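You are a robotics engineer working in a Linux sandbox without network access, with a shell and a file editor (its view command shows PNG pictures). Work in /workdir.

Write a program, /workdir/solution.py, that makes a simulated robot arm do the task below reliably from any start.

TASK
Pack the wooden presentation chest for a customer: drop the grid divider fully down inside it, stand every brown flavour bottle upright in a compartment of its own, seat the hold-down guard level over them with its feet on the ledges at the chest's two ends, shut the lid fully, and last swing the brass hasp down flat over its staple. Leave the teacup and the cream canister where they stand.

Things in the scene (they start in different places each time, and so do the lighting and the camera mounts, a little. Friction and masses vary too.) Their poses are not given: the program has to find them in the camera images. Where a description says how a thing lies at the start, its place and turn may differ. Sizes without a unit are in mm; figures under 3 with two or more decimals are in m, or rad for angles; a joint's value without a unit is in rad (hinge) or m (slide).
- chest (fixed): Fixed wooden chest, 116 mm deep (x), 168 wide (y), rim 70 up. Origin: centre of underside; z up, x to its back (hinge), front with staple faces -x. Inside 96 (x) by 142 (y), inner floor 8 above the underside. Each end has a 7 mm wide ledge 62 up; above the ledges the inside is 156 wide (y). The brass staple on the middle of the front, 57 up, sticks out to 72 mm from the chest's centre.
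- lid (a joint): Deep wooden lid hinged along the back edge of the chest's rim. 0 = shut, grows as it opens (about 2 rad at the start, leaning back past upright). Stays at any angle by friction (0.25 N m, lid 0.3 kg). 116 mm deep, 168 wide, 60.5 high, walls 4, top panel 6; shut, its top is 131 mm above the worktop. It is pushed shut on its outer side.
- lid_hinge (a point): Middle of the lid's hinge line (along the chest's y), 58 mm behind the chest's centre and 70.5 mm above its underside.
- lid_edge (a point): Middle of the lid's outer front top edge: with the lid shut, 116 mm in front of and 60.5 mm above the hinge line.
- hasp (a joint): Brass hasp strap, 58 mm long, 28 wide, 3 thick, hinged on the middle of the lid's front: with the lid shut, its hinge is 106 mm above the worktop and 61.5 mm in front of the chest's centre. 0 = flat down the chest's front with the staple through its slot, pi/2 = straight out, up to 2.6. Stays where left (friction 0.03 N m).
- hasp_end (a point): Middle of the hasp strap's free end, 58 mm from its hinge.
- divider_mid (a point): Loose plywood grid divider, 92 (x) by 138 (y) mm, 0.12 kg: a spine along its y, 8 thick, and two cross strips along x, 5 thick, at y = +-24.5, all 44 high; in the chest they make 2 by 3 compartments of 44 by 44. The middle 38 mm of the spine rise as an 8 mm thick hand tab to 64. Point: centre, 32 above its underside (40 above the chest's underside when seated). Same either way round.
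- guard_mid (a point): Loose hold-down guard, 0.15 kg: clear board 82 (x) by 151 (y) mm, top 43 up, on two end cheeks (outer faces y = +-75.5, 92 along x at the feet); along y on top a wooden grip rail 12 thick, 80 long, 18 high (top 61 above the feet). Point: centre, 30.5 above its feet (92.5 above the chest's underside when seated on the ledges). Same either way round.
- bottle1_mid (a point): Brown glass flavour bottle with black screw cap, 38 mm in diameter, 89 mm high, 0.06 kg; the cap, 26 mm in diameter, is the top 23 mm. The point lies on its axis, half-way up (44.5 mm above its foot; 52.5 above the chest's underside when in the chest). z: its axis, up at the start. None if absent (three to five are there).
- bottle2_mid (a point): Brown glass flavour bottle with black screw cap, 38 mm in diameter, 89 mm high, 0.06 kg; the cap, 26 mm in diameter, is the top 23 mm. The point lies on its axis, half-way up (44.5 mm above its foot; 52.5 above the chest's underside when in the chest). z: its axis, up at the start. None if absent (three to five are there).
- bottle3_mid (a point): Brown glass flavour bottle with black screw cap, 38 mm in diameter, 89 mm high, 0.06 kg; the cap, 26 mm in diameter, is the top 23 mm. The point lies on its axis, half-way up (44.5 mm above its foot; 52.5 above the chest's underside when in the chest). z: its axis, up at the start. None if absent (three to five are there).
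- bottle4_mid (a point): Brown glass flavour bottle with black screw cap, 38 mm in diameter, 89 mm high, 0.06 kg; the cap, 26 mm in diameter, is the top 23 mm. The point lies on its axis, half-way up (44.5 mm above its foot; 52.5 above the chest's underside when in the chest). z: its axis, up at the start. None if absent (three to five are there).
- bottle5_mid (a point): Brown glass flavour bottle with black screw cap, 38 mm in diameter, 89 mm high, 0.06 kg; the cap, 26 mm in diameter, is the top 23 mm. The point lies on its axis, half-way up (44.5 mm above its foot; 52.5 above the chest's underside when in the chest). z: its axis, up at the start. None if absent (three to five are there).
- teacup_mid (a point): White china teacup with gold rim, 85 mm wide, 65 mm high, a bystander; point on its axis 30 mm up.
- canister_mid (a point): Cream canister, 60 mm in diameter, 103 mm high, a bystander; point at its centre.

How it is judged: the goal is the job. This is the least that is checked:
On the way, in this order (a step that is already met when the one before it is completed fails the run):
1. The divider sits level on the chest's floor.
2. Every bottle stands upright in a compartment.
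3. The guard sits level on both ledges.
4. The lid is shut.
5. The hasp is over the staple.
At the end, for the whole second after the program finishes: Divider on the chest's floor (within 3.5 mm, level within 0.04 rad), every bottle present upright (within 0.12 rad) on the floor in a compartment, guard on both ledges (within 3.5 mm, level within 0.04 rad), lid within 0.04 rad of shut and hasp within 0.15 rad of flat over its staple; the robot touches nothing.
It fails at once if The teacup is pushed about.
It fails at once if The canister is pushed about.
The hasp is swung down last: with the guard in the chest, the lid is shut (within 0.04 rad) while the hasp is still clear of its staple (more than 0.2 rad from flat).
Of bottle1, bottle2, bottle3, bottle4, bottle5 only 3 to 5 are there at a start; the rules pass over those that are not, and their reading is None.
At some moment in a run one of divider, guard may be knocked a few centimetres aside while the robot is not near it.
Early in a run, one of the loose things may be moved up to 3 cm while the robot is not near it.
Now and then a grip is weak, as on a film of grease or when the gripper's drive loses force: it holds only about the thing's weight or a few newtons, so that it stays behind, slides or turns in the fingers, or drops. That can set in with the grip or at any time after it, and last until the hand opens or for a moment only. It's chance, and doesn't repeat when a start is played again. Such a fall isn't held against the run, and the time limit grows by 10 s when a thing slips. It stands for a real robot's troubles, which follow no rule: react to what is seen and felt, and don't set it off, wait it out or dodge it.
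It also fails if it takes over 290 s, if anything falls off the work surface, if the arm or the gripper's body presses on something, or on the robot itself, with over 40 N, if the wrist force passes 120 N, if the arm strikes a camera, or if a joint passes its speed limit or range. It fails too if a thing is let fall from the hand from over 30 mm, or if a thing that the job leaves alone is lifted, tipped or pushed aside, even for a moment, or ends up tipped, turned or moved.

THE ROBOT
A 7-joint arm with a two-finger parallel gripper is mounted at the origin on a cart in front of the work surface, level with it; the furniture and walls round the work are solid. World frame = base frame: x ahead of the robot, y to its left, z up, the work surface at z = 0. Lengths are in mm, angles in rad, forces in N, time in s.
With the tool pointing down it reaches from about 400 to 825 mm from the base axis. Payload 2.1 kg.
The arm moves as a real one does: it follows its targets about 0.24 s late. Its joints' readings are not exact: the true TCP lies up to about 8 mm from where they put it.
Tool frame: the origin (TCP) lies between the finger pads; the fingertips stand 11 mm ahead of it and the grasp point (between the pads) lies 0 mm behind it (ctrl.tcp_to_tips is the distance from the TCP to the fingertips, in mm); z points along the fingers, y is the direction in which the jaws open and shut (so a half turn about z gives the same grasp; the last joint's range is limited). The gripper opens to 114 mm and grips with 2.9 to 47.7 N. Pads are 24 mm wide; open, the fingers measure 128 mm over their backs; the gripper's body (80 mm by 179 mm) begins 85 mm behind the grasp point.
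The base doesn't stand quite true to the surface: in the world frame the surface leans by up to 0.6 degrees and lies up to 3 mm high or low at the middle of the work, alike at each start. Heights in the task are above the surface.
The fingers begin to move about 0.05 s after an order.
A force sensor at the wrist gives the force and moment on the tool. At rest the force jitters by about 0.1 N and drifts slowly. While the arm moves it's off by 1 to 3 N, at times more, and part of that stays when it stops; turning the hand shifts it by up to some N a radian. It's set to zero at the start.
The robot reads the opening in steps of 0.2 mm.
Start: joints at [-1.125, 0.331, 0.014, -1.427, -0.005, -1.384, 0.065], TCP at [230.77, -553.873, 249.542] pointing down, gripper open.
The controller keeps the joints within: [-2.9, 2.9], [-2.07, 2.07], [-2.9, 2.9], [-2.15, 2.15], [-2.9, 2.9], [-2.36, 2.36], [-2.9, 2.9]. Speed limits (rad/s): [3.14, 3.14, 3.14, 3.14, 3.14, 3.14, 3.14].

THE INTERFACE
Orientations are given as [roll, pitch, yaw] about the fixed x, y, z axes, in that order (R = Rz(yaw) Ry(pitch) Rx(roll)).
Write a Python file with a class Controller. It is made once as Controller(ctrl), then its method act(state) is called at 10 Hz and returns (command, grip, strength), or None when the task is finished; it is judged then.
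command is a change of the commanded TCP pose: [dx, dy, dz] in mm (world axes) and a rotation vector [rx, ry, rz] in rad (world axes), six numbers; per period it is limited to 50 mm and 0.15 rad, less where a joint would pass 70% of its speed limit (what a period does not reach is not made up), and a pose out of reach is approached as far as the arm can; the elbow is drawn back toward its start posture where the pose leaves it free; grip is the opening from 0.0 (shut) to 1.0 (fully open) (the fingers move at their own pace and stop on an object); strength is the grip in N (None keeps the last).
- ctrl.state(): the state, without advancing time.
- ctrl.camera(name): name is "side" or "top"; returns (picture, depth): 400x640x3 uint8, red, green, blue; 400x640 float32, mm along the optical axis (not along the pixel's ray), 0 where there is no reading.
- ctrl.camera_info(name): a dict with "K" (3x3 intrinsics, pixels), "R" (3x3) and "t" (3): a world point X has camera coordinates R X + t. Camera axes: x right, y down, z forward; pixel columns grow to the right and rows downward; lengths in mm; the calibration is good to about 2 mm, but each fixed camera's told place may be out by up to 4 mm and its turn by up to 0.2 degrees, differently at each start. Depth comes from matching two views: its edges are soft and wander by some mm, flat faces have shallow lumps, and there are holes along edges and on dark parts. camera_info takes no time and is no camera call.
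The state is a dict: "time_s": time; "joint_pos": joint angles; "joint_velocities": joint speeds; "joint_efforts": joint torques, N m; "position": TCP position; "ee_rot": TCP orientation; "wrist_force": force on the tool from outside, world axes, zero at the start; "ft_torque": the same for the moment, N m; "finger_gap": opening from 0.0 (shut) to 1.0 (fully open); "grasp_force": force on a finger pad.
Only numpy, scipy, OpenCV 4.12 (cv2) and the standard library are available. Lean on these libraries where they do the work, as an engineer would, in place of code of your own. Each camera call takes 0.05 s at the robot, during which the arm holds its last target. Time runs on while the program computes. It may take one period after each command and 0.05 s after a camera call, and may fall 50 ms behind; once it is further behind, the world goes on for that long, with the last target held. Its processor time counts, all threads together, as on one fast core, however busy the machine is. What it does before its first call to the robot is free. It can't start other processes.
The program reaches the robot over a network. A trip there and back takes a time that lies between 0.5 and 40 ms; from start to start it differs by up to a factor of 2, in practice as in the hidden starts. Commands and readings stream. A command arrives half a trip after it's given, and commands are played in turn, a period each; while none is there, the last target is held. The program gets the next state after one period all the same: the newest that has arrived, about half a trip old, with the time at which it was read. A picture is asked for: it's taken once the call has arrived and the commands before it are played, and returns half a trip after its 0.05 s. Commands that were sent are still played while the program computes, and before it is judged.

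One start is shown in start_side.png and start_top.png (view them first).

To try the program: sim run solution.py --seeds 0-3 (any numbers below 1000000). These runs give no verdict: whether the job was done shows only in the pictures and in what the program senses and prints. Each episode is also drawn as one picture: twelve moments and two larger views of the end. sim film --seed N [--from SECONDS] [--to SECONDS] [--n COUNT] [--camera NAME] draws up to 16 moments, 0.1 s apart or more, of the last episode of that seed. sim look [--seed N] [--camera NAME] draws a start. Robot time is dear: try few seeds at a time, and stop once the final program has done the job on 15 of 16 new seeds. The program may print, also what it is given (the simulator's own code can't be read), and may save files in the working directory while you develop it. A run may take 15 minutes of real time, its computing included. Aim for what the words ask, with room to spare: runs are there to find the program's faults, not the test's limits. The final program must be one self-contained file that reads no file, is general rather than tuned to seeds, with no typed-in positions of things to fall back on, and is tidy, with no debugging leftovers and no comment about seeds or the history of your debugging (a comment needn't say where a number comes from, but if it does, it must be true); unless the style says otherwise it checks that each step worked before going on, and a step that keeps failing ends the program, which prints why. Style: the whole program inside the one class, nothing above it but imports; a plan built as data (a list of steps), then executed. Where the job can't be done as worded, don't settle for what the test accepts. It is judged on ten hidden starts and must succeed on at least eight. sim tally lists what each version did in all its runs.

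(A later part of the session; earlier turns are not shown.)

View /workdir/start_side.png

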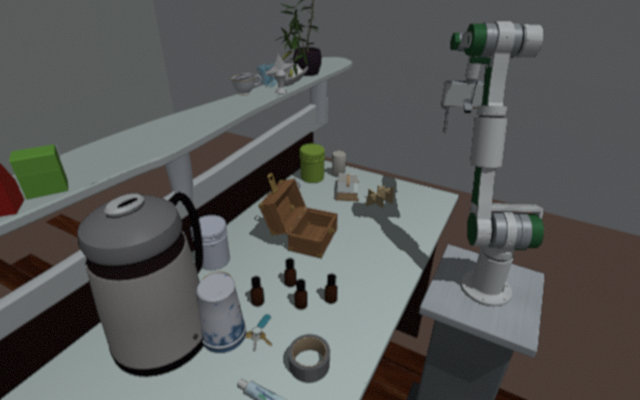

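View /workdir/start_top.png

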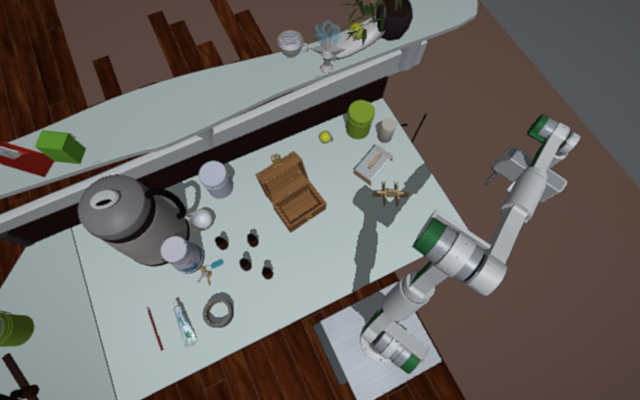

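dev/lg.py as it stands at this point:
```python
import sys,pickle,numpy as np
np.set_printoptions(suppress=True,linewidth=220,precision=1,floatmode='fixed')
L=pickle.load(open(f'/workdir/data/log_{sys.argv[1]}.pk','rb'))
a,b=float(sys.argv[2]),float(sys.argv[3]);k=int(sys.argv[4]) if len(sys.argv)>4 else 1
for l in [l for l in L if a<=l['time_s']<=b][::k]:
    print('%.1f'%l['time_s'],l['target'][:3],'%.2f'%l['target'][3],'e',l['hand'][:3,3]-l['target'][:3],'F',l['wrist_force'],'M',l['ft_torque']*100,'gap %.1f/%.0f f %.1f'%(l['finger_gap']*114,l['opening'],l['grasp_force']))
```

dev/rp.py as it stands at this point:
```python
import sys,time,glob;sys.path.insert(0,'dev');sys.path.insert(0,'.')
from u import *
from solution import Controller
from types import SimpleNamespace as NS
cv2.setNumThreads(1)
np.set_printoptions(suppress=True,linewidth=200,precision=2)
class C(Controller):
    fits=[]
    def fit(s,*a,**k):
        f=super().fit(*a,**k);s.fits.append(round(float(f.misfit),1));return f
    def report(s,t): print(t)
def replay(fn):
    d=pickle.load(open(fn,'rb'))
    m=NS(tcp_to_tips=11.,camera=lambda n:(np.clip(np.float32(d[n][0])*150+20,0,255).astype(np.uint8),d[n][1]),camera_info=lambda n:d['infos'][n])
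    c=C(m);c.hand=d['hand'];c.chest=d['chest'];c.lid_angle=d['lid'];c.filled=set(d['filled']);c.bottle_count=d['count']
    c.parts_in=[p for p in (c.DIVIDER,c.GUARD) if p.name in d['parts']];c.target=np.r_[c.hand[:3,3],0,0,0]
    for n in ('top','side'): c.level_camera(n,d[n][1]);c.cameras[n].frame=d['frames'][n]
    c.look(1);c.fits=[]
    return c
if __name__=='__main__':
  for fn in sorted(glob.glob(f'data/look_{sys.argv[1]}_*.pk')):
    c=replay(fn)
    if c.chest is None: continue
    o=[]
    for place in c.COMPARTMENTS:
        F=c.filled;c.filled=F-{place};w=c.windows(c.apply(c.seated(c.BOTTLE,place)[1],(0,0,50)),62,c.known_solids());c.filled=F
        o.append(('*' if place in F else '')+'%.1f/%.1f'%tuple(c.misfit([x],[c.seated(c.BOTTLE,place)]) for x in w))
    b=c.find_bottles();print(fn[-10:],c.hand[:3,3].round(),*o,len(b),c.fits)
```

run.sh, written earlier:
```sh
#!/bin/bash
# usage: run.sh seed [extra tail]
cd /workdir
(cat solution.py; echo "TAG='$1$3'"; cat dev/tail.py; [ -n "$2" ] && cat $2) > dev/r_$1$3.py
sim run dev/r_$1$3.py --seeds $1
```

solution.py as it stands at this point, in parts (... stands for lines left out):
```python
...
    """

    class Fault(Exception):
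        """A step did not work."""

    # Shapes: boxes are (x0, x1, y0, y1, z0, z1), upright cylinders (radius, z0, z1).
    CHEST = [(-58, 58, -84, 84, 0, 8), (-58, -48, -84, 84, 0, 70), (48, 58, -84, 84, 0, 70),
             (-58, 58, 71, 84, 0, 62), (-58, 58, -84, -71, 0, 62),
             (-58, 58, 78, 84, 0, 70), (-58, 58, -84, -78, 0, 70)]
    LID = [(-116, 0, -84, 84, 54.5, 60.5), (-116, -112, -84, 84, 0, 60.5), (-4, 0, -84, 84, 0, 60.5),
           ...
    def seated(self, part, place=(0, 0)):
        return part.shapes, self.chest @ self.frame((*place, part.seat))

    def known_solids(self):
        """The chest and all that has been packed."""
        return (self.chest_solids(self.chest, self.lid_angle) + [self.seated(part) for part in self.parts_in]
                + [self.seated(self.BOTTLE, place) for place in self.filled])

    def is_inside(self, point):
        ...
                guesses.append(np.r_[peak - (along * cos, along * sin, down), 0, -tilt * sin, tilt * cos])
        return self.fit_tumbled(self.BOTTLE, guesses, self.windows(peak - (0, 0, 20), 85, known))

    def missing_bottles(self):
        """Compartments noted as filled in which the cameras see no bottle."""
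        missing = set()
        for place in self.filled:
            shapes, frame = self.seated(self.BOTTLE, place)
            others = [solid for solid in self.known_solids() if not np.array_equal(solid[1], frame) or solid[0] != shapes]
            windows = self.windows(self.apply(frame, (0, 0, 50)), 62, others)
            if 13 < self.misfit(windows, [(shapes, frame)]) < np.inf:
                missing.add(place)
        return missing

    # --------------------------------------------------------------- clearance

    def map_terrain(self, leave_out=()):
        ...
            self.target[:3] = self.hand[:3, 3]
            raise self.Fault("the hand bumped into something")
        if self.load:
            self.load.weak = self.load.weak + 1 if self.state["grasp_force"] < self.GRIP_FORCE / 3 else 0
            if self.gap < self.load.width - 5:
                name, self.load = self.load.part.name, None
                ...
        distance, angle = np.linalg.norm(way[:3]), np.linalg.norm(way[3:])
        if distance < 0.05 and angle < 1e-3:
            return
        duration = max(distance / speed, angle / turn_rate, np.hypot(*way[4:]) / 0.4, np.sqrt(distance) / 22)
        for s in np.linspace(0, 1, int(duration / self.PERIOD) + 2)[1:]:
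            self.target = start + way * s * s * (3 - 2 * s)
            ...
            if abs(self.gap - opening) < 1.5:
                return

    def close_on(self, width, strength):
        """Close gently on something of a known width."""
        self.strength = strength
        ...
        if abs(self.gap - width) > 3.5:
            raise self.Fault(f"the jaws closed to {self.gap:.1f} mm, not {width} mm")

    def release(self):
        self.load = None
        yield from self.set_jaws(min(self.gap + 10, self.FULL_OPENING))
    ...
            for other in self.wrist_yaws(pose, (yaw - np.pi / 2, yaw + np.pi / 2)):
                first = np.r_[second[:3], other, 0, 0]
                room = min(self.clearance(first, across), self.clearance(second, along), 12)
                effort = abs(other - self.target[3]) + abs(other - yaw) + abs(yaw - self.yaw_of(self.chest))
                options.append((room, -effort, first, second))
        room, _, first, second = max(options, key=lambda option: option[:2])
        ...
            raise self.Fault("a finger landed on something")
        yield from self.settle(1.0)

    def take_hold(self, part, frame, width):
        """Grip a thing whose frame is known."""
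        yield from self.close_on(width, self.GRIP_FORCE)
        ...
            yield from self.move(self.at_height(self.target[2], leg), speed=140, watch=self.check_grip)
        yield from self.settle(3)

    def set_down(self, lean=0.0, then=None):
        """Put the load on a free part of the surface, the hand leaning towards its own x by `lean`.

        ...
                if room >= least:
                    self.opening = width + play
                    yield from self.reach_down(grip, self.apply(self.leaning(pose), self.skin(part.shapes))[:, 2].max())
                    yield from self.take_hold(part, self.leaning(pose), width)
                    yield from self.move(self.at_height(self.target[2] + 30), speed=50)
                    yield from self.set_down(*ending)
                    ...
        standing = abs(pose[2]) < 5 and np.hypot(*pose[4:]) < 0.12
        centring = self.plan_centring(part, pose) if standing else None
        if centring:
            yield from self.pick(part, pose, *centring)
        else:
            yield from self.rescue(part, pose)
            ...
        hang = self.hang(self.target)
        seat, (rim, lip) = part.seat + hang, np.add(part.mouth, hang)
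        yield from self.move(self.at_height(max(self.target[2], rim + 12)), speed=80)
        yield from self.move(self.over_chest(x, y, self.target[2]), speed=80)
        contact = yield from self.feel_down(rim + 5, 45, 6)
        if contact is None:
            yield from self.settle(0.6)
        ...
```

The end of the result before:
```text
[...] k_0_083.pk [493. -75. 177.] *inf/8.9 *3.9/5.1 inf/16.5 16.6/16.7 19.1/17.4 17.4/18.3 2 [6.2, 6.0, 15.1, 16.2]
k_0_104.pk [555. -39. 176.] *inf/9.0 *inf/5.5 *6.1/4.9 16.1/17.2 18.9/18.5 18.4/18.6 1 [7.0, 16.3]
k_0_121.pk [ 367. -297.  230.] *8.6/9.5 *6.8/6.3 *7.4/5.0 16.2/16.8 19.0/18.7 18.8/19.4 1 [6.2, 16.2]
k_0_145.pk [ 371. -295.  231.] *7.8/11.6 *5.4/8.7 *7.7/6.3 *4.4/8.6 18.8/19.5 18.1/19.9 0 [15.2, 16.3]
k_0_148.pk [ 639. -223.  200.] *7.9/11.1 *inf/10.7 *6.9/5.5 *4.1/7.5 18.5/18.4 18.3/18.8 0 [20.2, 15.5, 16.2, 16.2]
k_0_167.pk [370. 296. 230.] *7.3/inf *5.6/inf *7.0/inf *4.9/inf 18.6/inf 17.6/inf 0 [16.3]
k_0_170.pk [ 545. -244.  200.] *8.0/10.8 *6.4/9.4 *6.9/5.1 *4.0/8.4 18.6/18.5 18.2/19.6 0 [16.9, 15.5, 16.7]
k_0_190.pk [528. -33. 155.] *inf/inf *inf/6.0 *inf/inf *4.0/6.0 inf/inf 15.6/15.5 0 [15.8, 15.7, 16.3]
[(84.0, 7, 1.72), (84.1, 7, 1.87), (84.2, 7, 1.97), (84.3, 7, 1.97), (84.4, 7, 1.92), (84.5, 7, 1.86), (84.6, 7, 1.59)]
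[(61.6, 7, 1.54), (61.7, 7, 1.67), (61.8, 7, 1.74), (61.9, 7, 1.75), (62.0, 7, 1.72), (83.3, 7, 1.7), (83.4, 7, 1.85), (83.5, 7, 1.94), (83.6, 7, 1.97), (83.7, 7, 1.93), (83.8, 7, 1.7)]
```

```bash
cd /workdir; cat > dev/ed.py <<'E'
s=open('/workdir/solution.py').read()
def between(a,b,new):
    global s
    assert s.count(a)==1,a
    i=s.index(a); j=s.index(b,i) if b else len(s)
    s=s[:i]+new+s[j:]
def rep(a,b):
    global s
    assert s.count(a)==1,a
    s=s.replace(a,b)
def save(): open('/workdir/solution.py','w').write(s)
E
python3 - <<'E'
import sys;sys.path.insert(0,'dev')
from ed import *
rep('''        """A step did not work."""
''','''        """A step did not work."""

    class WeakGrip(Exception):
        """The jaws have lost force."""
''')
between("    def missing_bottles(self","    # --------------------------------------------------------------- clearance",'''    def missing_bottles(self):
        """Compartments noted as filled in which the top camera sees no bottle."""
        missing = set()
        for place in self.filled:
            bottle = self.seated(self.BOTTLE, place)
            window = self.window(self.views["top"], self.apply(bottle[1], (0, 0, 50)), 62, self.known_solids(place))
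            if 12.5 < self.misfit([window], [bottle]) < np.inf:
                missing.add(place)
        return missing

''')
rep('''    def known_solids(self):
        """The chest and all that has been packed."""''','''    def known_solids(self, but_place=None):
        """The chest and all that has been packed."""''')
rep("for place in self.filled])","for place in self.filled - {but_place}])")
rep("< self.GRIP_FORCE / 3 else 0","< 0.6 * self.GRIP_FORCE else 0")
rep('''        duration = max(distance / speed, angle / turn_rate,''','''        roll = abs(way[3] - np.arctan2(goal[1], goal[0]) + np.arctan2(start[1], start[0]))
        duration = max(distance / speed, angle / turn_rate, roll / 1.1,''')
rep('''        duration = max(distance / speed, angle / turn_rate, roll / 1.1, np.hypot(*way[4:]) / 0.4, np.sqrt(distance) / 22)''',
'''        lean = np.hypot(*way[4:])
        duration = max(distance / speed, np.sqrt(distance) / 22, angle / turn_rate, roll / 1.1, lean / 0.4)''')
between("    def close_on(self","    def release(self",'''    def close_on(self, origin, width, strength):
        """Close gently on a thing of known width; returns where the jaws have brought its origin."""
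        self.strength = strength
        self.opening = min(self.opening, width + 16)
        met = self.hand[:3, 3]
        for _ in range(25):
            before = self.gap
            self.opening = max(self.opening - 5, 0)
            yield
            if self.state["grasp_force"] < 1:
                met = self.hand[:3, 3]
            firm = self.state["grasp_force"] > 0.8 * strength or self.opening < max(width - 15, 1)
            if firm and abs(self.gap - before) < 0.3:
                break
        self.opening = 0.0
        if abs(self.gap - width) > 3.5:
            raise self.Fault(f"the jaws closed to {self.gap:.1f} mm, not {width:.0f} mm")
        tcp, jaws = self.hand[:3, 3], self.hand[:3, 1]
        origin = origin + tcp - met
        return origin + jaws * (jaws @ (tcp - origin))

''')
rep("effort = abs(other - self.target[3]) + abs(other - yaw) + abs(yaw - self.yaw_of(self.chest))",
    "effort = abs(other - self.target[3]) + abs(other - yaw) + 1.5 * abs(yaw - self.yaw_of(self.chest))")
between("    def take_hold(self","    def set_down(self",'''    def take_hold(self, part, pose, width):
        """Grip a thing whose pose is known, and note how it sits in the hand."""
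        origin = yield from self.close_on(pose[:3], width, self.GRIP_FORCE)
        in_hand = np.linalg.inv(self.hand) @ self.leaning(np.r_[origin, pose[3:]])
        self.load = SimpleNamespace(part=part, width=width, weak=0, in_hand=in_hand,
                                    points=self.apply(in_hand, self.skin(part.shapes, 6)))

    def hang(self, pose):
        """How far the load reaches below the TCP in a hand pose."""
        return pose[2] - self.apply(self.hand_frame(pose), self.load.points)[:, 2].min()

    def pick(self, part, first, second):
        """Centre a standing thing under the hand in both directions, and grip it."""
        across, along, height = part.centring
        self.opening = across + self.JAW_PLAY
        yield from self.reach_down(first, part.top)
        origin = yield from self.close_on(np.r_[first[:2], 0], across, self.PINCH_FORCE)
        second[:2] = origin[:2]
        yield from self.set_jaws(along + 18)
        above = self.cruise_height(first, second, self.hand_points(self.opening), 0)
        if above > height:
            yield from self.move(self.at_height(above + 4))
        yield from self.move(self.at_height(self.target[2], second))
        yield from self.move(second, speed=100)
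        yield from self.settle(1.0)
        width, hold = part.grip
        if part is self.BOTTLE:
            # Pushed at the cap a bottle would tip rather than slide, so both pinches are low on its body.
            origin = yield from self.close_on(origin, along, self.PINCH_FORCE)
            yield from self.set_jaws(along + 10)
            yield from self.move(np.r_[origin[:2], hold, second[3:]], speed=130)
        else:
            contact = yield from self.feel_down(hold - 13)
            if contact is None:
                raise self.Fault(f"the fingertips didn't find the {part.name}")
            yield from self.move(self.at_height(contact[2] + 1.5))
        yield from self.settle(0.6)
        yield from self.take_hold(part, np.r_[origin[:2], self.target[2] - hold, second[3:]], width)

    def check_grip(self):
        """Notice a grip that has gone weak where the load can be stood on bare surface."""
        if self.load.weak >= 2 and self.load.in_hand[2, 2] < -0.995 and not self.target[4:].any():
            below = self.apply(self.hand_frame(self.target), self.load.points)
            if not self.terrain[8][self.cells(below)].any():
                raise self.WeakGrip

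    def regrip(self):
        """Stand the load on the surface right here, let go, and grip it afresh."""
        load, hang = self.load, self.hang(self.target)
        self.report(f"the grip on the {load.part.name} went weak, gripping again")
        yield from self.move(self.at_height(min(self.target[2], hang + 22)), speed=100)
        yield from self.feel_down(hang - 1, 30, 4)
        yield from self.settle()
        yield from self.release()
        yield from self.move(self.at_height(hang + 1))
        yield from self.settle(0.8)
        frame = self.hand @ load.in_hand
        yield from self.take_hold(load.part, np.r_[frame[:2, 3], 0, self.yaw_of(frame), 0, 0], load.width)

    def route(self, goal):
        """Level legs that take the load to above a pose, as low as the things on the way allow."""
        points = np.concatenate([self.hand_points(self.gap), self.load.points])
        here, there = self.in_chest_frame([self.target[:3], goal[:3]])
        beside = np.sign(here[1]) * (102 + self.load.part.radius)
        routes = [[goal]]
        if abs(here[1]) > 84 and self.is_inside(goal[:3]):
            routes += [[np.r_[self.over_chest(x, beside * out, 0)[:3], goal[3:]], goal]
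                       for x in (there[0], -60) for out in (1, 1.4)]
        options = []
        for route in routes:
            legs, cost = [], 0
            for start, end in zip([self.target] + route, route):
                legs.append(self.at_height(self.cruise_height(start, end, points, self.CARRY_HEIGHT), end))
                cost += (np.hypot(*(end - start)[:2]) + 20) * (legs[-1][2] - 20)
            options.append((cost, legs))
        return min(options, key=lambda option: option[0])[1]

    def carry(self, goal):
        for _ in range(3):
            try:
                for leg in self.route(goal):
                    yield from self.move(self.at_height(max(leg[2], self.target[2])), 110, watch=self.check_grip)
                    yield from self.pause(0.1)
                    yield from self.move(self.at_height(self.target[2], leg), 150, watch=self.check_grip)
                yield from self.settle(4)
                return
            except self.WeakGrip:
                yield from self.regrip()
        raise self.Fault(f"the grip on the {self.load.part.name} keeps going weak")

''')
rep("yield from self.take_hold(part, self.leaning(pose), width)","yield from self.take_hold(part, pose, width)")
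rep("yield from self.pick(part, pose, *centring)","yield from self.pick(part, *centring)")
rep('''        yield from self.move(self.over_chest(x, y, self.target[2]), speed=80)
''','''        above = self.over_chest(x, y, self.target[2])
        above[:2] += above[:2] - (self.hand_frame(above) @ self.load.in_hand)[:2, 3]
        self.report(f"DBG offset {(above - self.over_chest(x, y, 0))[:2].round(2)}")
        yield from self.move(above, speed=80)
''')
save()
E
cat > dev/drop.py <<'E'
_B3=Controller
class Controller(_B3):
    # DROPS: list of (part name, chest-frame |y| below which to let go, min TCP z)
    def act(s,st):
        r=super().act(st)
        if r is None: return r
        if getattr(s,'dn',0)>0:
            s.dn-=1; return r[0],s.dw/114,r[2]
        if DROPS and s.load and s.load.part.name==DROPS[0][0] and s.is_target() and abs(s.in_chest_frame(s.hand[:3,3])[1])<DROPS[0][1] and s.hand[2,3]>DROPS[0][2]:
            s.report('HOOK drop %s'%(DROPS.pop(0),)); s.dn=3; s.dw=s.gap+8
            return r[0],s.dw/114,r[2]
        return r
    def is_target(s): return not getattr(s,'resc',False)
    def rescue(s,*a):
        s.resc=True
        try: yield from super().rescue(*a)
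        finally: s.resc=False
E
(echo "DROPS=[('bottle',100,150),('bottle',40,150)]"; cat dev/drop.py) > dev/d1.py
(echo "DROPS=[('divider',45,120),('guard',45,120)]"; cat dev/drop.py) > dev/d2.py
(dev/run.sh 5 dev/d1.py > data/o5.txt 2>&1 & dev/run.sh 8 dev/d2.py > data/o8.txt 2>&1 & dev/run.sh 11 > data/o11.txt 2>&1 & wait); cat data/o5.txt data/o8.txt data/o11.txt
```

```text
seed 5: ran (86.83 s, 6.6 s of it while the program computed)
  peaks (forces smoothed over 0.04 s; joint_speed as a share of its limit): {'wrist_N': 10.17, 'joint_speed': 0.45}
  printed:
       0.0 s  3 bottles in sight
       2.5 s  find the chest: done
      17.4 s  DBG touch floor -0.3 [ 0.5  -4.45] yaw -0.0108 length -0.81
      17.9 s  locate the chest by touch: done
      17.9 s  DBG divider [ 449.3  -321.17    0.      1.83    0.      0.  ]
      32.7 s  DBG offset [-0.58  0.06]
      37.1 s  DBG divider stopped -0.21152137752751798
      40.0 s  DBG proud -0.0764583475480265
      40.5 s  drop in the divider: done
      40.5 s  DBG next bottle [521.16 141.66   0.     0.     0.     0.  ]
      54.4 s  HOOK drop ('bottle', 100, 150)
      54.5 s  DBG force dip 0.0
      54.8 s  HOOK drop ('bottle', 40, 150)
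      55.3 s  DBG offset [ 0.22 -0.02]
      55.5 s  stand the bottles in it, try 1: the bottle slipped out of the fingers
      57.6 s  DBG next bottle [489.03  61.92  74.97  -0.07   1.74   0.07]
      57.6 s  moving the bottle to where it can be picked up squarely
      57.6 s  stand the bottles in it, try 2: no room for the hand round the bottle
      61.1 s  DBG next bottle [488.7   61.42  73.85   0.07   1.78   0.13]
      61.1 s  moving the bottle to where it can be picked up squarely
      61.1 s  stand the bottles in it, try 3: no room for the hand round the bottle
      65.4 s  DBG next bottle [489.42  62.68  73.92  -0.09   1.72   0.06]
      65.4 s  moving the bottle to where it can be picked up squarely
      65.4 s  stand the bottles in it, try 4: no room for the hand round the bottle
      69.7 s  DBG next bottle [489.29  62.47  73.3   -0.06   1.75   0.08]
      69.7 s  moving the bottle to where it can be picked up squarely
      69.7 s  stand the bottles in it, try 5: no room for the hand round the bottle
      73.7 s  DBG next bottle [488.89  62.53  75.61  -0.04   1.75   0.11]
      73.7 s  moving the bottle to where it can be picked up squarely
      73.7 s  stand the bottles in it, try 6: no room for the hand round the bottle
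      77.3 s  DBG next bottle [489.31  63.79  71.24   0.03   1.72   0.09]
      77.3 s  moving the bottle to where it can be picked up squarely
      77.3 s  stand the bottles in it, try 7: no room for the hand round the bottle
      81.3 s  DBG next bottle [489.66  61.45  73.07   0.01   1.72   0.08]
      81.3 s  moving the bottle to where it can be picked up squarely
      81.3 s  stand the bottles in it, try 8: no room for the hand round the bottle
      85.5 s  giving up: could not stand the bottles in it
seed 5 drawn, picture: /workdir/pics/film_22_5.png
1 run
seed 8: ran (216.96 s, 9.04 s of it while the program computed)
  peaks (forces smoothed over 0.04 s; joint_speed as a share of its limit): {'wrist_N': 15.59, 'joint_speed': 0.4}
  printed:
       0.0 s  3 bottles in sight
       2.7 s  find the chest: done
      17.3 s  DBG touch floor -0.4 [ 0.39 -3.93] yaw -0.0115 length -0.76
      17.8 s  locate the chest by touch: done
      17.8 s  DBG divider [ 458.61 -281.07    0.      2.83    0.      0.  ]
      32.6 s  HOOK drop ('divider', 45, 120)
      32.7 s  DBG force dip 0.0
      33.0 s  DBG offset [0.25 0.03]
      33.2 s  drop in the divider, try 1: the divider slipped out of the fingers
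      35.5 s  DBG divider [444.95 -19.27  34.     0.12  -0.4   -0.09]
      38.5 s  moving the divider to where it can be picked up squarely
      43.3 s  DBG force dip 12.0
      53.3 s  DBG divider [418.59 180.2    0.     0.38   0.     0.  ]
      68.1 s  DBG offset [0.03 0.  ]
      72.5 s  DBG divider stopped -0.148447445177311
      75.4 s  DBG proud -0.025618594595982813
      75.9 s  drop in the divider: done
      75.9 s  DBG next bottle [530.98 225.58   0.     0.     0.     0.  ]
      90.2 s  DBG offset [1.57 0.18]
      95.1 s  DBG bottle stopped -0.6861837317638617
      96.2 s  DBG next bottle [482.86 306.46   0.     0.     0.     0.  ]
     110.7 s  DBG offset [1.28 0.15]
     115.6 s  DBG bottle stopped -0.7856189694443287
     116.7 s  DBG next bottle [375.21 315.1    0.     0.     0.     0.  ]
     130.9 s  DBG offset [0.87 0.1 ]
     135.8 s  DBG bottle stopped -0.4151579925039357
     138.6 s  DBG next bottle []
     138.6 s  stand the bottles in it: done
     138.6 s  DBG guard [ 324.57 -277.5     0.      3.1     0.      0.  ]
     155.1 s  HOOK drop ('guard', 45, 120)
     155.2 s  DBG force dip 0.0
     155.5 s  DBG offset [-0.17 -0.02]
     155.7 s  seat the guard, try 1: the guard slipped out of the fingers
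     157.9 s  DBG guard [444.57 -22.    59.03   0.16  -0.02  -0.  ]
     160.8 s  moving the guard to where it can be picked up squarely
     174.8 s  DBG guard [ 454.09 -201.16    0.      2.73    0.      0.  ]
     190.3 s  DBG offset [0.13 0.01]
     193.3 s  DBG guard stopped 0.058958331261024455
     196.5 s  DBG proud -0.03235273830560459
     196.9 s  seat the guard: done
     196.9 s  DBG lid angle 1.9633638130779667
     206.1 s  DBG lid -0.12180477790153077
     206.2 s  shut the lid: done
     213.7 s  DBG hasp 0.6674163237289008
     215.7 s  swing the hasp down: done
seed 8 drawn, picture: /workdir/pics/film_24_8.png
1 run
seed 11: ran (147.4 s, 3.11 s of it while the program computed)
  peaks (forces smoothed over 0.04 s; joint_speed as a share of its limit): {'wrist_N': 15.53, 'joint_speed': 0.44}
  printed:
       0.0 s  3 bottles in sight
       2.5 s  find the chest: done
      17.4 s  DBG touch floor -0.3 [ 6.32 -0.85] yaw -0.0271 length -0.88
      17.9 s  locate the chest by touch: done
      17.9 s  DBG divider [ 354.32 -401.99    0.      1.01    0.      0.  ]
      34.1 s  DBG offset [ 0.19 -0.04]
      38.6 s  DBG divider stopped -0.25687954194783913
      41.5 s  DBG proud -0.10913763450733427
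      42.0 s  drop in the divider: done
      42.0 s  DBG next bottle [392.58 250.49   0.     0.     0.     0.  ]
      53.4 s  DBG force dip 4.0
      55.0 s  DBG offset [ 0.12 -0.03]
      59.5 s  DBG bottle stopped 3.7568985195771774
      60.6 s  DBG next bottle [453.5  339.49   0.     0.     0.     0.  ]
      74.1 s  DBG offset [ 0.49 -0.11]
      79.4 s  DBG bottle stopped -0.4261386626903345
      80.5 s  DBG next bottle [522.38 337.49   0.     0.     0.     0.  ]
      91.0 s  DBG force dip 19.7
      91.1 s  the grip on the bottle went weak, gripping again
      94.5 s  DBG force dip 8.3
      96.9 s  DBG offset [ 0.86 -0.19]
     101.4 s  DBG bottle stopped 5.1123836609726965
     104.4 s  DBG next bottle []
     104.4 s  stand the bottles in it: done
     104.4 s  DBG guard [ 597.15 -321.27    0.      1.32    0.      0.  ]
     121.0 s  DBG offset [ 0.21 -0.05]
     124.1 s  DBG guard stopped -0.2947141411419665
     127.3 s  DBG proud -0.09209495004901669
     127.7 s  seat the guard: done
     127.7 s  DBG lid angle 1.891220270328135
     136.5 s  DBG lid -0.07673505078687981
     136.7 s  shut the lid: done
     144.1 s  DBG hasp 0.3334439932180544
     146.1 s  swing the hasp down: done
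seed 11 drawn, picture: /workdir/pics/film_23_11.png
1 run
```

View /workdir/pics/film_22_5.png

```bash
cd /workdir; python3 dev/lg.py 11 52.8 54.2; echo; python3 dev/lg.py 11 90.5 95.5; echo; python3 dev/lg.py 8 42.8 44;  python3 dev/lg.py 11 137 147 3; python3 dev/rp.py 5
```

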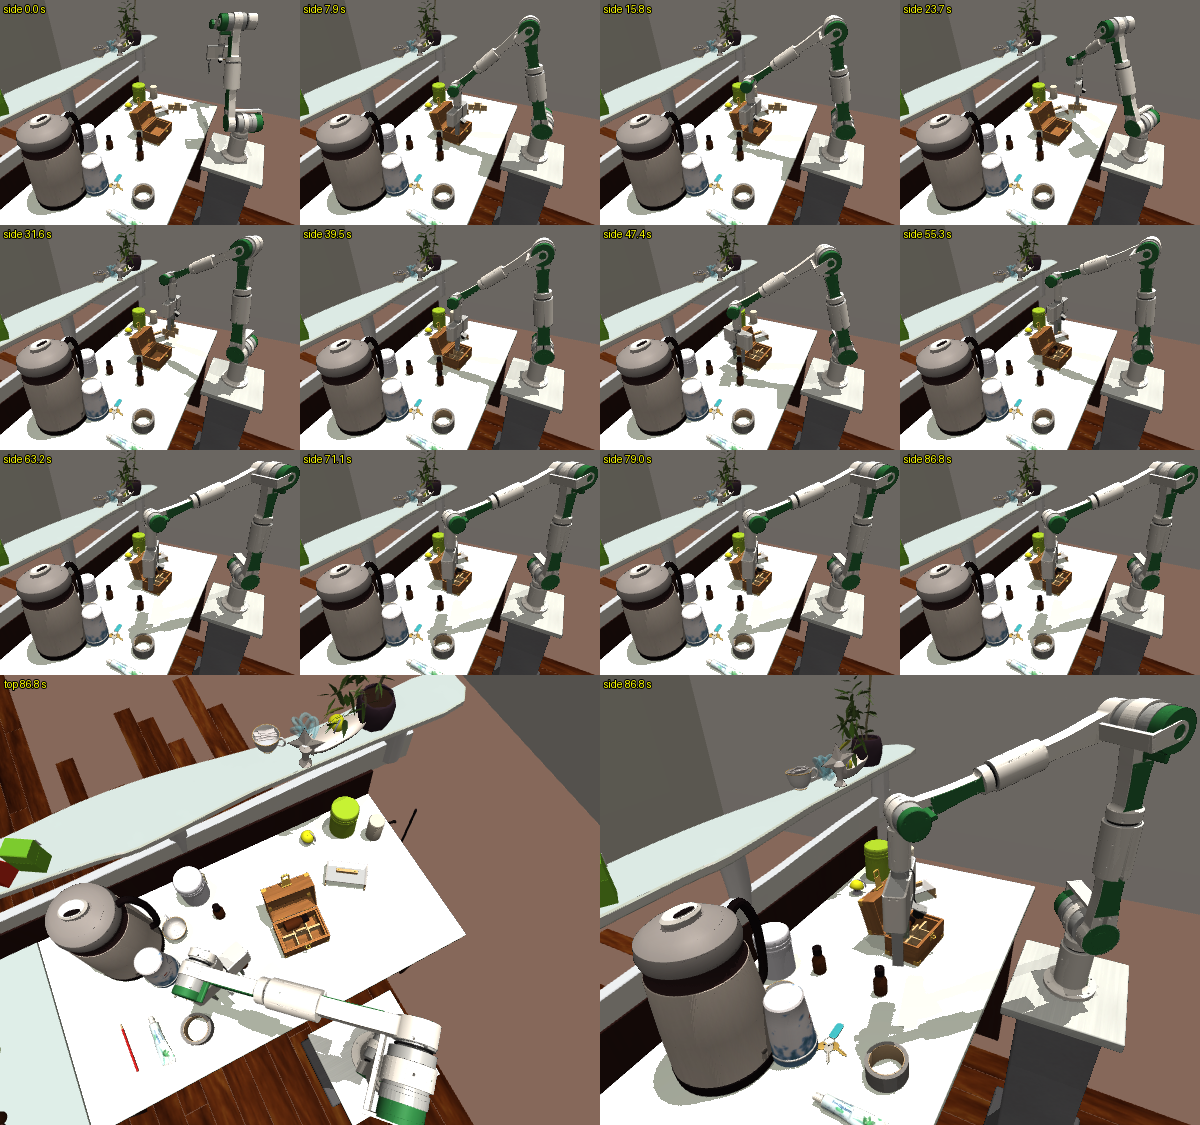

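```text
52.9 [400.4 183.8 135.4] -0.22 e [ -0.2   7.0 -26.6] F [ 0.9 -1.3 -1.4] M [-2.1 -0.6  0.0] gap 25.4/0 f 35.0
53.0 [400.4 183.8 151.2] -0.22 e [ -0.5   3.1 -38.6] F [ 0.5  0.7 -0.6] M [-0.7 -0.6  1.5] gap 25.4/0 f 35.0
53.1 [400.4 183.8 165.8] -0.22 e [ -1.4   0.9 -45.3] F [ 0.4 -0.7 -1.7] M [0.7 0.3 0.4] gap 25.4/0 f 35.0
53.2 [400.4 183.8 176.4] -0.22 e [ -1.9  -0.5 -43.3] F [-1.2 -0.6 -1.6] M [0.7 1.1 0.3] gap 25.4/0 f 35.0
53.3 [400.4 183.8 180.5] -0.22 e [ -0.6  -1.2 -33.5] F [ 0.8 -1.5 -1.3] M [ 0.3 -0.3  0.2] gap 25.4/0 f 35.0
53.4 [400.4 183.8 180.5] -0.22 e [  0.6  -1.0 -20.5] F [0.5 0.7 0.9] M [ 0.1 -0.5  0.2] gap 26.0/0 f 4.0
53.5 [401.2 180.7 180.5] -0.22 e [ -0.2   2.7 -10.7] F [-0.5  0.5  0.2] M [ 0.5 -0.2  0.1] gap 25.4/0 f 35.0
53.6 [403.4 172.0 180.5] -0.22 e [-2.7 11.6 -5.0] F [ 0.2  0.2 -0.3] M [1.4 0.5 1.0] gap 25.4/0 f 35.0
53.7 [406.8 158.8 180.5] -0.22 e [-6.2 24.2 -2.4] F [1.0 0.9 0.1] M [1.8 0.4 0.9] gap 25.4/0 f 35.0
53.8 [411.1 142.1 180.5] -0.22 e [-9.9 38.1 -1.2] F [-0.0  0.0 -1.4] M [2.7 2.4 0.1] gap 25.4/0 f 35.0
53.9 [416.0 122.9 180.5] -0.22 e [-12.1  50.2  -0.0] F [-0.4  1.9 -0.7] M [5.2 1.4 0.2] gap 25.4/0 f 35.0
54.0 [421.3 102.1 180.5] -0.22 e [-13.0  59.3   1.2] F [ 0.3  0.8 -1.8] M [2.1 0.8 0.8] gap 25.4/0 f 35.0
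54.1 [426.7  80.9 180.5] -0.22 e [-13.7  64.9   1.7] F [ 1.9  0.3 -1.0] M [2.0 0.1 0.7] gap 25.4/0 f 35.0
54.2 [432.0  60.1 180.5] -0.22 e [-14.0  67.4   1.8] F [ 1.4 -0.0 -1.5] M [ 2.9 -0.2  0.1] gap 25.4/0 f 35.0

90.5 [522.0 337.2  79.0] -0.26 e [0.5 0.3 0.1] F [ 0.2 -0.1  0.4] M [ 0.4 -0.3 -0.7] gap 45.1/32 f 0.0
90.6 [522.0 337.2  79.0] -0.26 e [0.8 0.6 0.5] F [ 0.5 -0.3 -0.1] M [0.7 0.4 1.0] gap 35.6/27 f 0.0
90.7 [522.0 337.2  79.0] -0.26 e [1.1 0.8 0.9] F [0.5 0.1 0.2] M [ 0.7 -0.9 -0.1] gap 29.9/22 f 0.0
90.8 [522.0 337.2  79.0] -0.26 e [0.8 0.5 1.1] F [ 0.4  0.1 -0.2] M [ 1.4  0.7 -0.1] gap 25.5/17 f 35.0
90.9 [522.0 337.2  86.2] -0.26 e [ 0.7  0.5 -6.2] F [0.5 0.1 0.7] M [ 1.7  0.3 -0.4] gap 25.4/0 f 35.0
91.0 [522.0 337.2  99.6] -0.26 e [  0.6   0.4 -19.6] F [ 0.5 -0.0 -0.3] M [-3.5 -1.6  0.0] gap 25.5/0 f 19.7
91.1 [522.0 337.2  96.6] -0.26 e [  0.1   0.3 -15.4] F [ 0.4  1.0 -1.1] M [ 2.6 -4.3 -0.1] gap 25.8/0 f 9.0
91.2 [522.0 337.2  93.6] -0.26 e [-2.5 -1.7 -7.6] F [-0.2  0.1 -0.9] M [-0.1 -0.0  1.2] gap 25.8/0 f 8.9
91.3 [522.0 337.2  90.6] -0.26 e [-2.3 -1.8  1.0] F [ 1.0 -0.4 -0.0] M [-0.3 -0.9  0.8] gap 25.8/0 f 8.9
91.4 [522.0 337.2  87.6] -0.26 e [0.3 0.1 5.8] F [ 2.4  0.1 -0.2] M [ 5.8 -7.0  0.4] gap 25.8/0 f 8.9
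91.5 [522.0 337.2  84.6] -0.26 e [-0.0 -0.0  8.7] F [ 0.9  0.3 -0.3] M [0.2 0.1 0.1] gap 25.8/0 f 8.9
91.6 [522.0 337.2  81.6] -0.26 e [ 0.6  0.5 11.5] F [ 1.1  0.0 -0.1] M [-1.0  0.2  0.2] gap 25.8/0 f 8.9
91.7 [522.0 337.2  78.9] -0.26 e [ 1.9  1.4 13.0] F [ 1.2 -0.1 -0.5] M [ 0.0 -1.5  1.7] gap 25.8/0 f 8.9
91.8 [522.0 337.2  78.9] -0.26 e [1.9 1.4 9.3] F [ 1.4 -0.1 -0.3] M [1.0 0.2 0.5] gap 25.8/0 f 8.9
91.9 [522.0 337.2  78.9] -0.26 e [0.8 0.6 5.4] F [ 0.0 -0.4 -0.7] M [-0.2 -0.2 -1.0] gap 25.8/0 f 8.9
92.0 [522.0 337.2  78.9] -0.26 e [0.4 0.3 2.7] F [ 0.4 -0.1 -0.6] M [ 0.7 -0.8 -1.6] gap 25.8/0 f 8.9
92.1 [522.0 337.2  78.9] -0.26 e [0.3 0.2 1.3] F [ 0.4 -0.4  0.6] M [ 3.9 -0.1  0.1] gap 25.8/36 f 8.9
92.2 [522.0 337.2  78.9] -0.26 e [0.6 0.3 0.9] F [ 0.9 -0.1 -0.1] M [ 0.8 -0.5 -0.6] gap 28.8/36 f 0.0
92.3 [522.0 337.2  80.9] -0.26 e [ 0.6  0.3 -1.5] F [0.5 0.2 0.1] M [ 1.1 -0.2 -0.6] gap 34.9/36 f 0.0
92.4 [522.0 337.2  80.9] -0.26 e [ 0.4  0.2 -1.8] F [ 0.6 -0.0  0.4] M [ 1.1  0.0 -1.0] gap 35.7/36 f 0.0
92.5 [522.0 337.2  80.9] -0.26 e [ 0.3  0.2 -1.9] F [ 0.5 -0.2  0.3] M [ 1.5 -0.7 -0.4] gap 35.9/36 f 0.0
92.6 [522.0 337.2  80.9] -0.26 e [ 0.0 -0.1 -2.0] F [ 0.7 -0.2  1.0] M [-0.1 -1.6  0.7] gap 35.9/36 f 0.0
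92.7 [522.0 337.2  80.9] -0.26 e [-0.2 -0.2 -2.1] F [ 0.9 -0.2  0.9] M [ 0.7 -1.3 -0.5] gap 35.9/36 f 0.0
92.8 [522.0 337.2  80.9] -0.26 e [-0.2 -0.2 -2.0] F [0.5 0.1 0.8] M [ 0.8 -1.7  0.1] gap 35.9/36 f 0.0
92.9 [522.0 337.2  80.9] -0.26 e [-0.0 -0.1 -1.4] F [0.5 0.1 0.8] M [ 0.3 -0.8  0.8] gap 35.9/36 f 0.0
93.0 [522.0 337.2  80.9] -0.26 e [ 0.1 -0.0 -0.7] F [ 0.4 -0.0  0.6] M [ 0.4 -1.0 -0.3] gap 35.9/31 f 0.0
93.1 [522.0 337.2  80.9] -0.26 e [ 0.0 -0.0 -0.4] F [ 0.5 -0.0  0.2] M [ 1.1 -0.2  0.7] gap 33.2/26 f 0.0
93.2 [522.0 337.2  80.9] -0.26 e [ 0.0 -0.0 -0.2] F [ 0.5  0.2 -0.1] M [ 0.2 -0.9  0.9] gap 28.5/21 f 0.0
93.3 [522.0 337.2  80.9] -0.26 e [-0.0  0.1 -0.1] F [0.4 0.4 0.3] M [ 1.4 -1.2  0.3] gap 25.4/16 f 35.0
93.4 [522.0 337.2  87.8] -0.26 e [-0.0  0.0 -7.0] F [ 0.6  0.1 -0.1] M [ 2.1 -1.2  1.0] gap 25.4/0 f 35.0
93.5 [522.0 337.2 100.7] -0.26 e [ -0.1  -0.1 -19.9] F [ 0.4  0.2 -0.8] M [ 1.1 -0.8 -0.1] gap 25.4/0 f 35.0
93.6 [522.0 337.2 107.7] -0.26 e [ -1.1  -0.8 -25.3] F [ 0.3  1.2 -0.8] M [ 0.2 -2.6  0.0] gap 25.4/0 f 35.0
93.7 [522.0 337.2 107.7] -0.26 e [ -3.1  -2.2 -20.0] F [ 0.9 -0.2 -2.1] M [0.4 0.3 0.1] gap 25.4/0 f 35.0
93.8 [521.3 333.8 107.7] -0.26 e [ -1.7   1.5 -11.4] F [-0.2  0.8 -0.1] M [ 0.4 -0.7 -0.1] gap 25.4/0 f 35.0
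93.9 [519.2 324.4 107.7] -0.26 e [ 3.2 12.9 -5.2] F [1.6 1.3 0.5] M [ 3.5 -2.3 -0.3] gap 25.4/0 f 35.0
94.0 [516.1 310.3 107.7] -0.25 e [ 5.7 26.0 -2.2] F [-0.1 -0.2 -0.4] M [0.7 0.8 0.3] gap 25.4/0 f 35.0
94.1 [512.3 292.6 107.7] -0.25 e [ 9.9 41.9  0.6] F [2.1 1.8 0.3] M [  9.1 -12.6   0.6] gap 25.4/0 f 35.0
94.2 [507.9 272.5 107.7] -0.25 e [10.9 54.9  0.7] F [ 0.4  1.2 -1.5] M [ 6.3 -1.7 -0.2] gap 25.4/0 f 35.0
94.3 [503.2 251.2 107.7] -0.24 e [13.0 62.0  0.5] F [ 2.0  0.1 -1.3] M [ 2.4 -1.3  0.6] gap 25.4/0 f 35.0
94.4 [498.5 229.9 107.7] -0.23 e [14.6 65.6  0.5] F [ 1.3 -0.2 -1.6] M [ 2.2  0.1 -0.2] gap 25.4/0 f 35.0
94.5 [494.1 209.8 107.7] -0.23 e [15.4 66.5  0.7] F [0.9 0.0 0.7] M [ 1.1 -0.9  0.4] gap 25.8/0 f 8.3
94.6 [490.2 192.1 107.7] -0.22 e [15.2 63.9  0.9] F [ 2.5  1.6 -0.2] M [0.4 0.7 1.0] gap 25.2/0 f 35.0
94.7 [487.2 177.9 107.7] -0.22 e [14.1 57.3  1.0] F [ 0.1  1.1 -0.6] M [ 0.4  0.5 -0.1] gap 25.2/0 f 35.0
94.8 [485.1 168.6 107.7] -0.22 e [12.4 46.0  1.0] F [-0.4 -0.2 -1.6] M [ 0.0  1.0 -0.5] gap 25.2/0 f 35.0
94.9 [484.4 165.2 107.7] -0.22 e [ 8.9 31.4  1.1] F [-0.2  0.4  1.2] M [-0.7 -0.1  1.1] gap 25.2/0 f 35.0
95.0 [484.4 165.2 111.8] -0.22 e [ 4.0 17.0 -3.2] F [ 0.0 -1.7  0.3] M [-8.4  8.2  0.0] gap 25.2/0 f 35.0
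95.1 [484.4 165.2 122.4] -0.22 e [  2.1   8.2 -14.0] F [ 0.0 -0.6 -0.1] M [-2.5 -0.4 -0.6] gap 25.2/0 f 35.0
95.2 [484.4 165.2 136.9] -0.22 e [  1.0   3.8 -27.4] F [ 0.7  0.2 -0.7] M [-1.2 -0.4  0.7] gap 25.2/0 f 35.0
95.3 [484.4 165.2 152.8] -0.22 e [  0.5   2.2 -39.2] F [ 1.2  1.0 -1.1] M [ 0.8 -1.0  0.4] gap 25.2/0 f 35.0
95.4 [484.4 165.2 167.3] -0.22 e [ -1.7   0.3 -45.7] F [ 1.3 -0.1 -1.0] M [-0.4 -0.2  0.2] gap 25.2/0 f 35.0
95.5 [484.4 165.2 177.9] -0.22 e [ -1.9  -0.6 -43.5] F [ 0.5 -0.4  0.1] M [-0.3 -0.7  0.7] gap 25.2/0 f 35.0

42.9 [439.8   4.0  88.5] 0.12 e [-0.6 -0.4 -0.3] F [3.7 1.2 1.0] M [24.1  4.6 -4.5] gap 48.2/39 f 0.0
43.0 [439.8   4.0  88.5] 0.12 e [-1.0 -0.5 -0.5] F [4.1 1.3 0.7] M [24.3  3.8 -5.4] gap 42.4/34 f 0.0
43.1 [439.8   4.0  88.5] 0.12 e [-1.3 -0.5 -0.8] F [4.0 1.5 0.6] M [31.0  3.6 -4.0] gap 37.7/29 f 35.1
43.2 [439.8   4.0  90.8] 0.12 e [-1.3 -0.3 -3.0] F [3.6 1.1 0.4] M [26.7  7.0 -5.5] gap 37.7/0 f 35.0
43.3 [439.8   4.0  96.3] 0.12 e [-1.0 -0.3 -8.4] F [3.8 1.2 0.3] M [28.4  6.9 -4.7] gap 38.1/0 f 12.0
43.4 [439.8   4.0 103.5] 0.12 e [ -0.3   0.1 -14.9] F [ 3.7  0.9 -0.5] M [31.2  7.6 -4.2] gap 38.1/0 f 7.5
43.5 [439.8   4.0 110.8] 0.12 e [ -0.4   0.2 -20.5] F [ 3.8  1.0 -0.8] M [38.3  7.0 -3.7] gap 37.7/0 f 35.1
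43.6 [439.8   4.0 116.3] 0.12 e [ -0.5  -0.3 -21.6] F [ 3.4  1.4 -1.4] M [36.6  5.8 -5.7] gap 37.7/0 f 35.0
43.7 [439.8   4.0 118.5] 0.12 e [ -0.2  -0.7 -17.4] F [ 3.2  0.9 -0.6] M [35.4  5.9 -3.4] gap 37.7/0 f 35.0
43.8 [439.8   4.0 122.9] 0.12 e [ -0.0  -1.2 -15.2] F [ 4.2  2.2 -0.5] M [34.4 10.1 -5.8] gap 37.7/0 f 35.0
43.9 [439.8   4.0 133.8] 0.12 e [ -0.0  -0.8 -20.9] F [ 3.3  1.0 -0.1] M [34.4 11.9 -5.0] gap 37.7/0 f 35.0
44.0 [439.8   4.0 147.9] 0.12 e [ -0.0  -0.5 -30.7] F [ 2.7  1.0 -0.7] M [36.1  9.7 -4.7] gap 37.7/0 f 35.0
137.0 [408.4  58.1 149.0] -0.22 e [ 7.7 -3.2 -1.7] F [1.9 0.0 0.4] M [-0.2 -1.3  1.0] gap 111.1/0 f 0.0
137.3 [408.4  58.1 149.0] -0.22 e [ 0.4  1.2 -0.0] F [0.7 0.4 0.8] M [ 0.8 -0.4  0.0] gap 72.5/0 f 0.0
137.6 [408.4  58.1 149.0] -0.22 e [-0.1  0.4  0.0] F [0.9 0.1 0.5] M [ 0.8 -0.3  0.3] gap 31.8/0 f 0.0
137.9 [407.2  58.3 149.0] -0.22 e [ 1.3 -0.3  0.0] F [ 1.0 -0.2  0.3] M [-0.2 -0.1 -0.7] gap 0.6/0 f 0.0
138.2 [392.5  61.6 149.2] -0.22 e [14.9 -3.1 -0.2] F [ 1.4 -0.3  0.4] M [ 0.4 -2.2 -0.1] gap 0.5/0 f 0.0
138.5 [369.2  66.8 149.6] -0.22 e [24.5 -5.3 -0.3] F [ 0.5 -0.2  0.3] M [-0.1 -3.0  0.4] gap 0.5/0 f 0.0
138.8 [347.6  71.6 149.9] -0.22 e [23.8 -5.2 -0.4] F [ 1.6 -0.0  0.4] M [ 0.7 -5.6  0.7] gap 0.5/0 f 0.0
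139.1 [338.1  73.7 150.0] -0.22 e [12.2 -2.7 -0.3] F [ 2.4 -0.4 -0.7] M [-1.4 -8.6 -1.3] gap 0.5/0 f 0.0
139.4 [338.1  73.7 142.3] -0.22 e [ 1.9 -0.4  7.5] F [2.0 0.0 0.2] M [ -1.1 -10.6  -0.1] gap 0.5/0 f 0.0
139.7 [338.1  73.7 124.8] -0.22 e [ 0.2  0.0 18.3] F [ 1.5  0.1 -0.1] M [ -1.4 -10.3   0.7] gap 0.5/0 f 0.0
140.0 [338.1  73.7 105.9] -0.22 e [-0.3  0.1 20.4] F [ 0.5 -1.4  1.0] M [ 0.9  8.1 -0.8] gap 0.5/0 f 0.5
140.3 [338.1  73.7  94.0] -0.22 e [ 1.0 -0.1 13.9] F [1.5 0.2 1.5] M [ -4.0 -15.0  -0.3] gap 0.5/0 f 0.5
140.6 [338.6  73.6  92.8] -0.22 e [-0.3 -0.5  3.1] F [1.4 0.2 1.4] M [-2.0 -7.1  0.4] gap 0.5/0 f 0.3
140.9 [340.7  73.1  91.7] -0.22 e [-2.3  0.5  0.5] F [ 1.1 -0.0  0.6] M [-1.2 -6.1  0.1] gap 0.5/0 f 0.3
141.2 [343.9  72.4  90.3] -0.22 e [-4.6  1.0  0.9] F [ 0.3  0.6 -0.1] M [4.5 9.5 0.8] gap 0.5/0 f 0.3
141.5 [347.2  71.7  88.7] -0.22 e [-5.7  1.3  1.6] F [0.4 0.8 0.5] M [ 4.2 14.3  0.6] gap 0.5/0 f 0.4
141.8 [349.7  71.1  87.5] -0.22 e [-5.1  1.4  2.0] F [-0.4 -0.4  0.1] M [ 1.7 20.8  0.3] gap 0.5/0 f 0.4
142.1 [350.8  70.9  87.0] -0.22 e [-3.6  1.0  1.3] F [-0.4  0.2  0.1] M [ 7.2 22.4 -0.5] gap 0.5/0 f 0.4
142.4 [350.8  70.9  87.0] -0.22 e [-1.7  0.6  0.6] F [-0.9  0.0  0.3] M [ 5.2 24.9  1.0] gap 0.5/0 f 0.5
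142.7 [353.1  70.3  87.0] -0.22 e [-2.7  0.6 -0.2] F [0.3 1.3 0.6] M [20.2 11.9  1.0] gap 0.5/0 f 0.4
143.0 [355.5  69.8  87.0] -0.22 e [-4.2  0.5 -0.9] F [-0.0  0.4  0.3] M [ 6.5 24.6  1.5] gap 0.5/0 f 0.5
143.3 [357.8  69.3  87.0] -0.22 e [-3.1  0.5 -0.3] F [-0.7  0.6 -0.2] M [ 4.3 25.2  0.0] gap 0.5/0 f 0.5
143.6 [360.2  68.8  87.0] -0.22 e [-2.6  0.4 -0.0] F [-0.2  0.1 -0.5] M [ 4.8 27.0  0.1] gap 0.5/0 f 0.6
143.9 [362.5  68.3  87.0] -0.22 e [-3.3  0.5 -0.1] F [-3.0  0.6  1.9] M [19.3 68.5  1.9] gap 0.5/0 f 1.9
144.2 [357.0  69.5  87.8] -0.22 e [ 2.2 -0.7 -0.9] F [-7.5  1.8  7.7] M [ 37.6 152.4   2.7] gap 0.5/0 f 4.3
144.5 [350.1  71.0  90.2] -0.22 e [ 8.9 -2.3 -2.8] F [ 0.3 -0.0 -0.1] M [ 2.3  2.8 -0.8] gap 0.5/0 f 0.1
144.8 [347.9  71.5  93.5] -0.22 e [ 4.8 -1.2 -3.6] F [ 0.5 -0.5  0.2] M [-0.4 -1.0  0.2] gap 0.5/0 f 0.0
145.1 [347.9  71.5 123.8] -0.22 e [  0.7  -0.4 -28.7] F [ 1.2  0.7 -0.1] M [-0.9 -2.8  0.0] gap 0.5/0 f 0.0
145.4 [347.9  71.5 167.2] -0.22 e [  0.3   0.4 -44.9] F [ 0.8 -0.8 -0.4] M [-0.1 -2.4  0.1] gap 0.5/0 f 0.0
145.7 [347.9  71.5 197.5] -0.22 e [  0.6  -0.4 -34.4] F [ 2.2 -0.0  0.3] M [ 0.4 -1.3 -0.3] gap 0.5/0 f 0.0
146.0 [347.9  71.5 200.0] -0.22 e [ 0.5 -1.7 -7.4] F [0.7 0.4 1.6] M [ 0.2 -3.0  0.5] gap 0.5/0 f 0.0
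k_5_000.pk [ 233. -553.  245.] 16.2/18.1 17.3/17.7 16.2/17.4 16.6/17.2 14.7/18.5 14.6/17.9 3 [17.5, 4.7, 3.9, 4.6, 17.5]
k_5_018.pk [461.  36. 112.] inf/18.0 inf/18.4 inf/18.0 inf/17.4 inf/18.6 15.5/17.9 3 [17.0, 5.5, 3.4, 17.1, 5.1, 16.0]
k_5_021.pk [ 449. -315.  202.] 15.7/18.7 17.7/18.6 15.8/17.3 16.0/17.4 15.4/18.3 14.8/17.3 3 [16.1, 4.7, 3.9, 5.2]
k_5_041.pk [459.  15. 141.] inf/19.5 inf/17.9 inf/17.6 17.1/17.8 inf/17.9 15.5/17.4 3 [5.6, 4.0, 17.0, 4.7]
k_5_058.pk [ 370. -295.  231.] 17.3/19.0 18.6/18.0 14.3/15.6 16.9/17.9 13.4/15.1 16.4/18.1 3 [6.4, 10.7, 4.7, 4.1]
k_5_061.pk [369. 296. 230.] 16.5/inf 17.2/18.0 14.5/inf 16.0/18.0 13.6/inf 15.8/17.6 2 [6.1, 11.5, 17.1, 17.5, 4.4, 18.6, 10.9]
k_5_065.pk [ 368. -295.  230.] 17.2/18.7 18.1/18.5 14.8/15.6 16.5/17.9 13.6/14.9 15.7/17.8 3 [4.4, 10.4, 16.5, 5.4, 17.4, 4.1, 18.3, 11.4]
k_5_070.pk [369. 296. 230.] 16.6/inf 17.1/18.3 14.3/inf 16.1/18.0 13.9/inf 15.9/18.1 2 [6.7, 12.1, 15.9, 4.9, 18.2]
k_5_074.pk [ 368. -296.  230.] 16.4/19.1 17.5/17.6 14.3/15.4 16.8/17.7 13.1/15.2 16.7/18.0 3 [5.5, 10.4, 4.5, 4.2]
k_5_077.pk [369. 296. 230.] 16.2/inf 17.4/18.1 14.6/inf 16.3/18.8 13.3/inf 15.6/18.3 3 [6.4, 5.1, 11.6, 16.7, 4.0, 17.3]
k_5_081.pk [ 368. -296.  230.] 16.7/19.2 17.8/18.6 14.3/15.6 16.1/17.8 13.7/15.3 15.8/17.5 3 [4.8, 10.9, 4.6, 17.6, 15.9, 3.9, 11.6, 10.5]
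```

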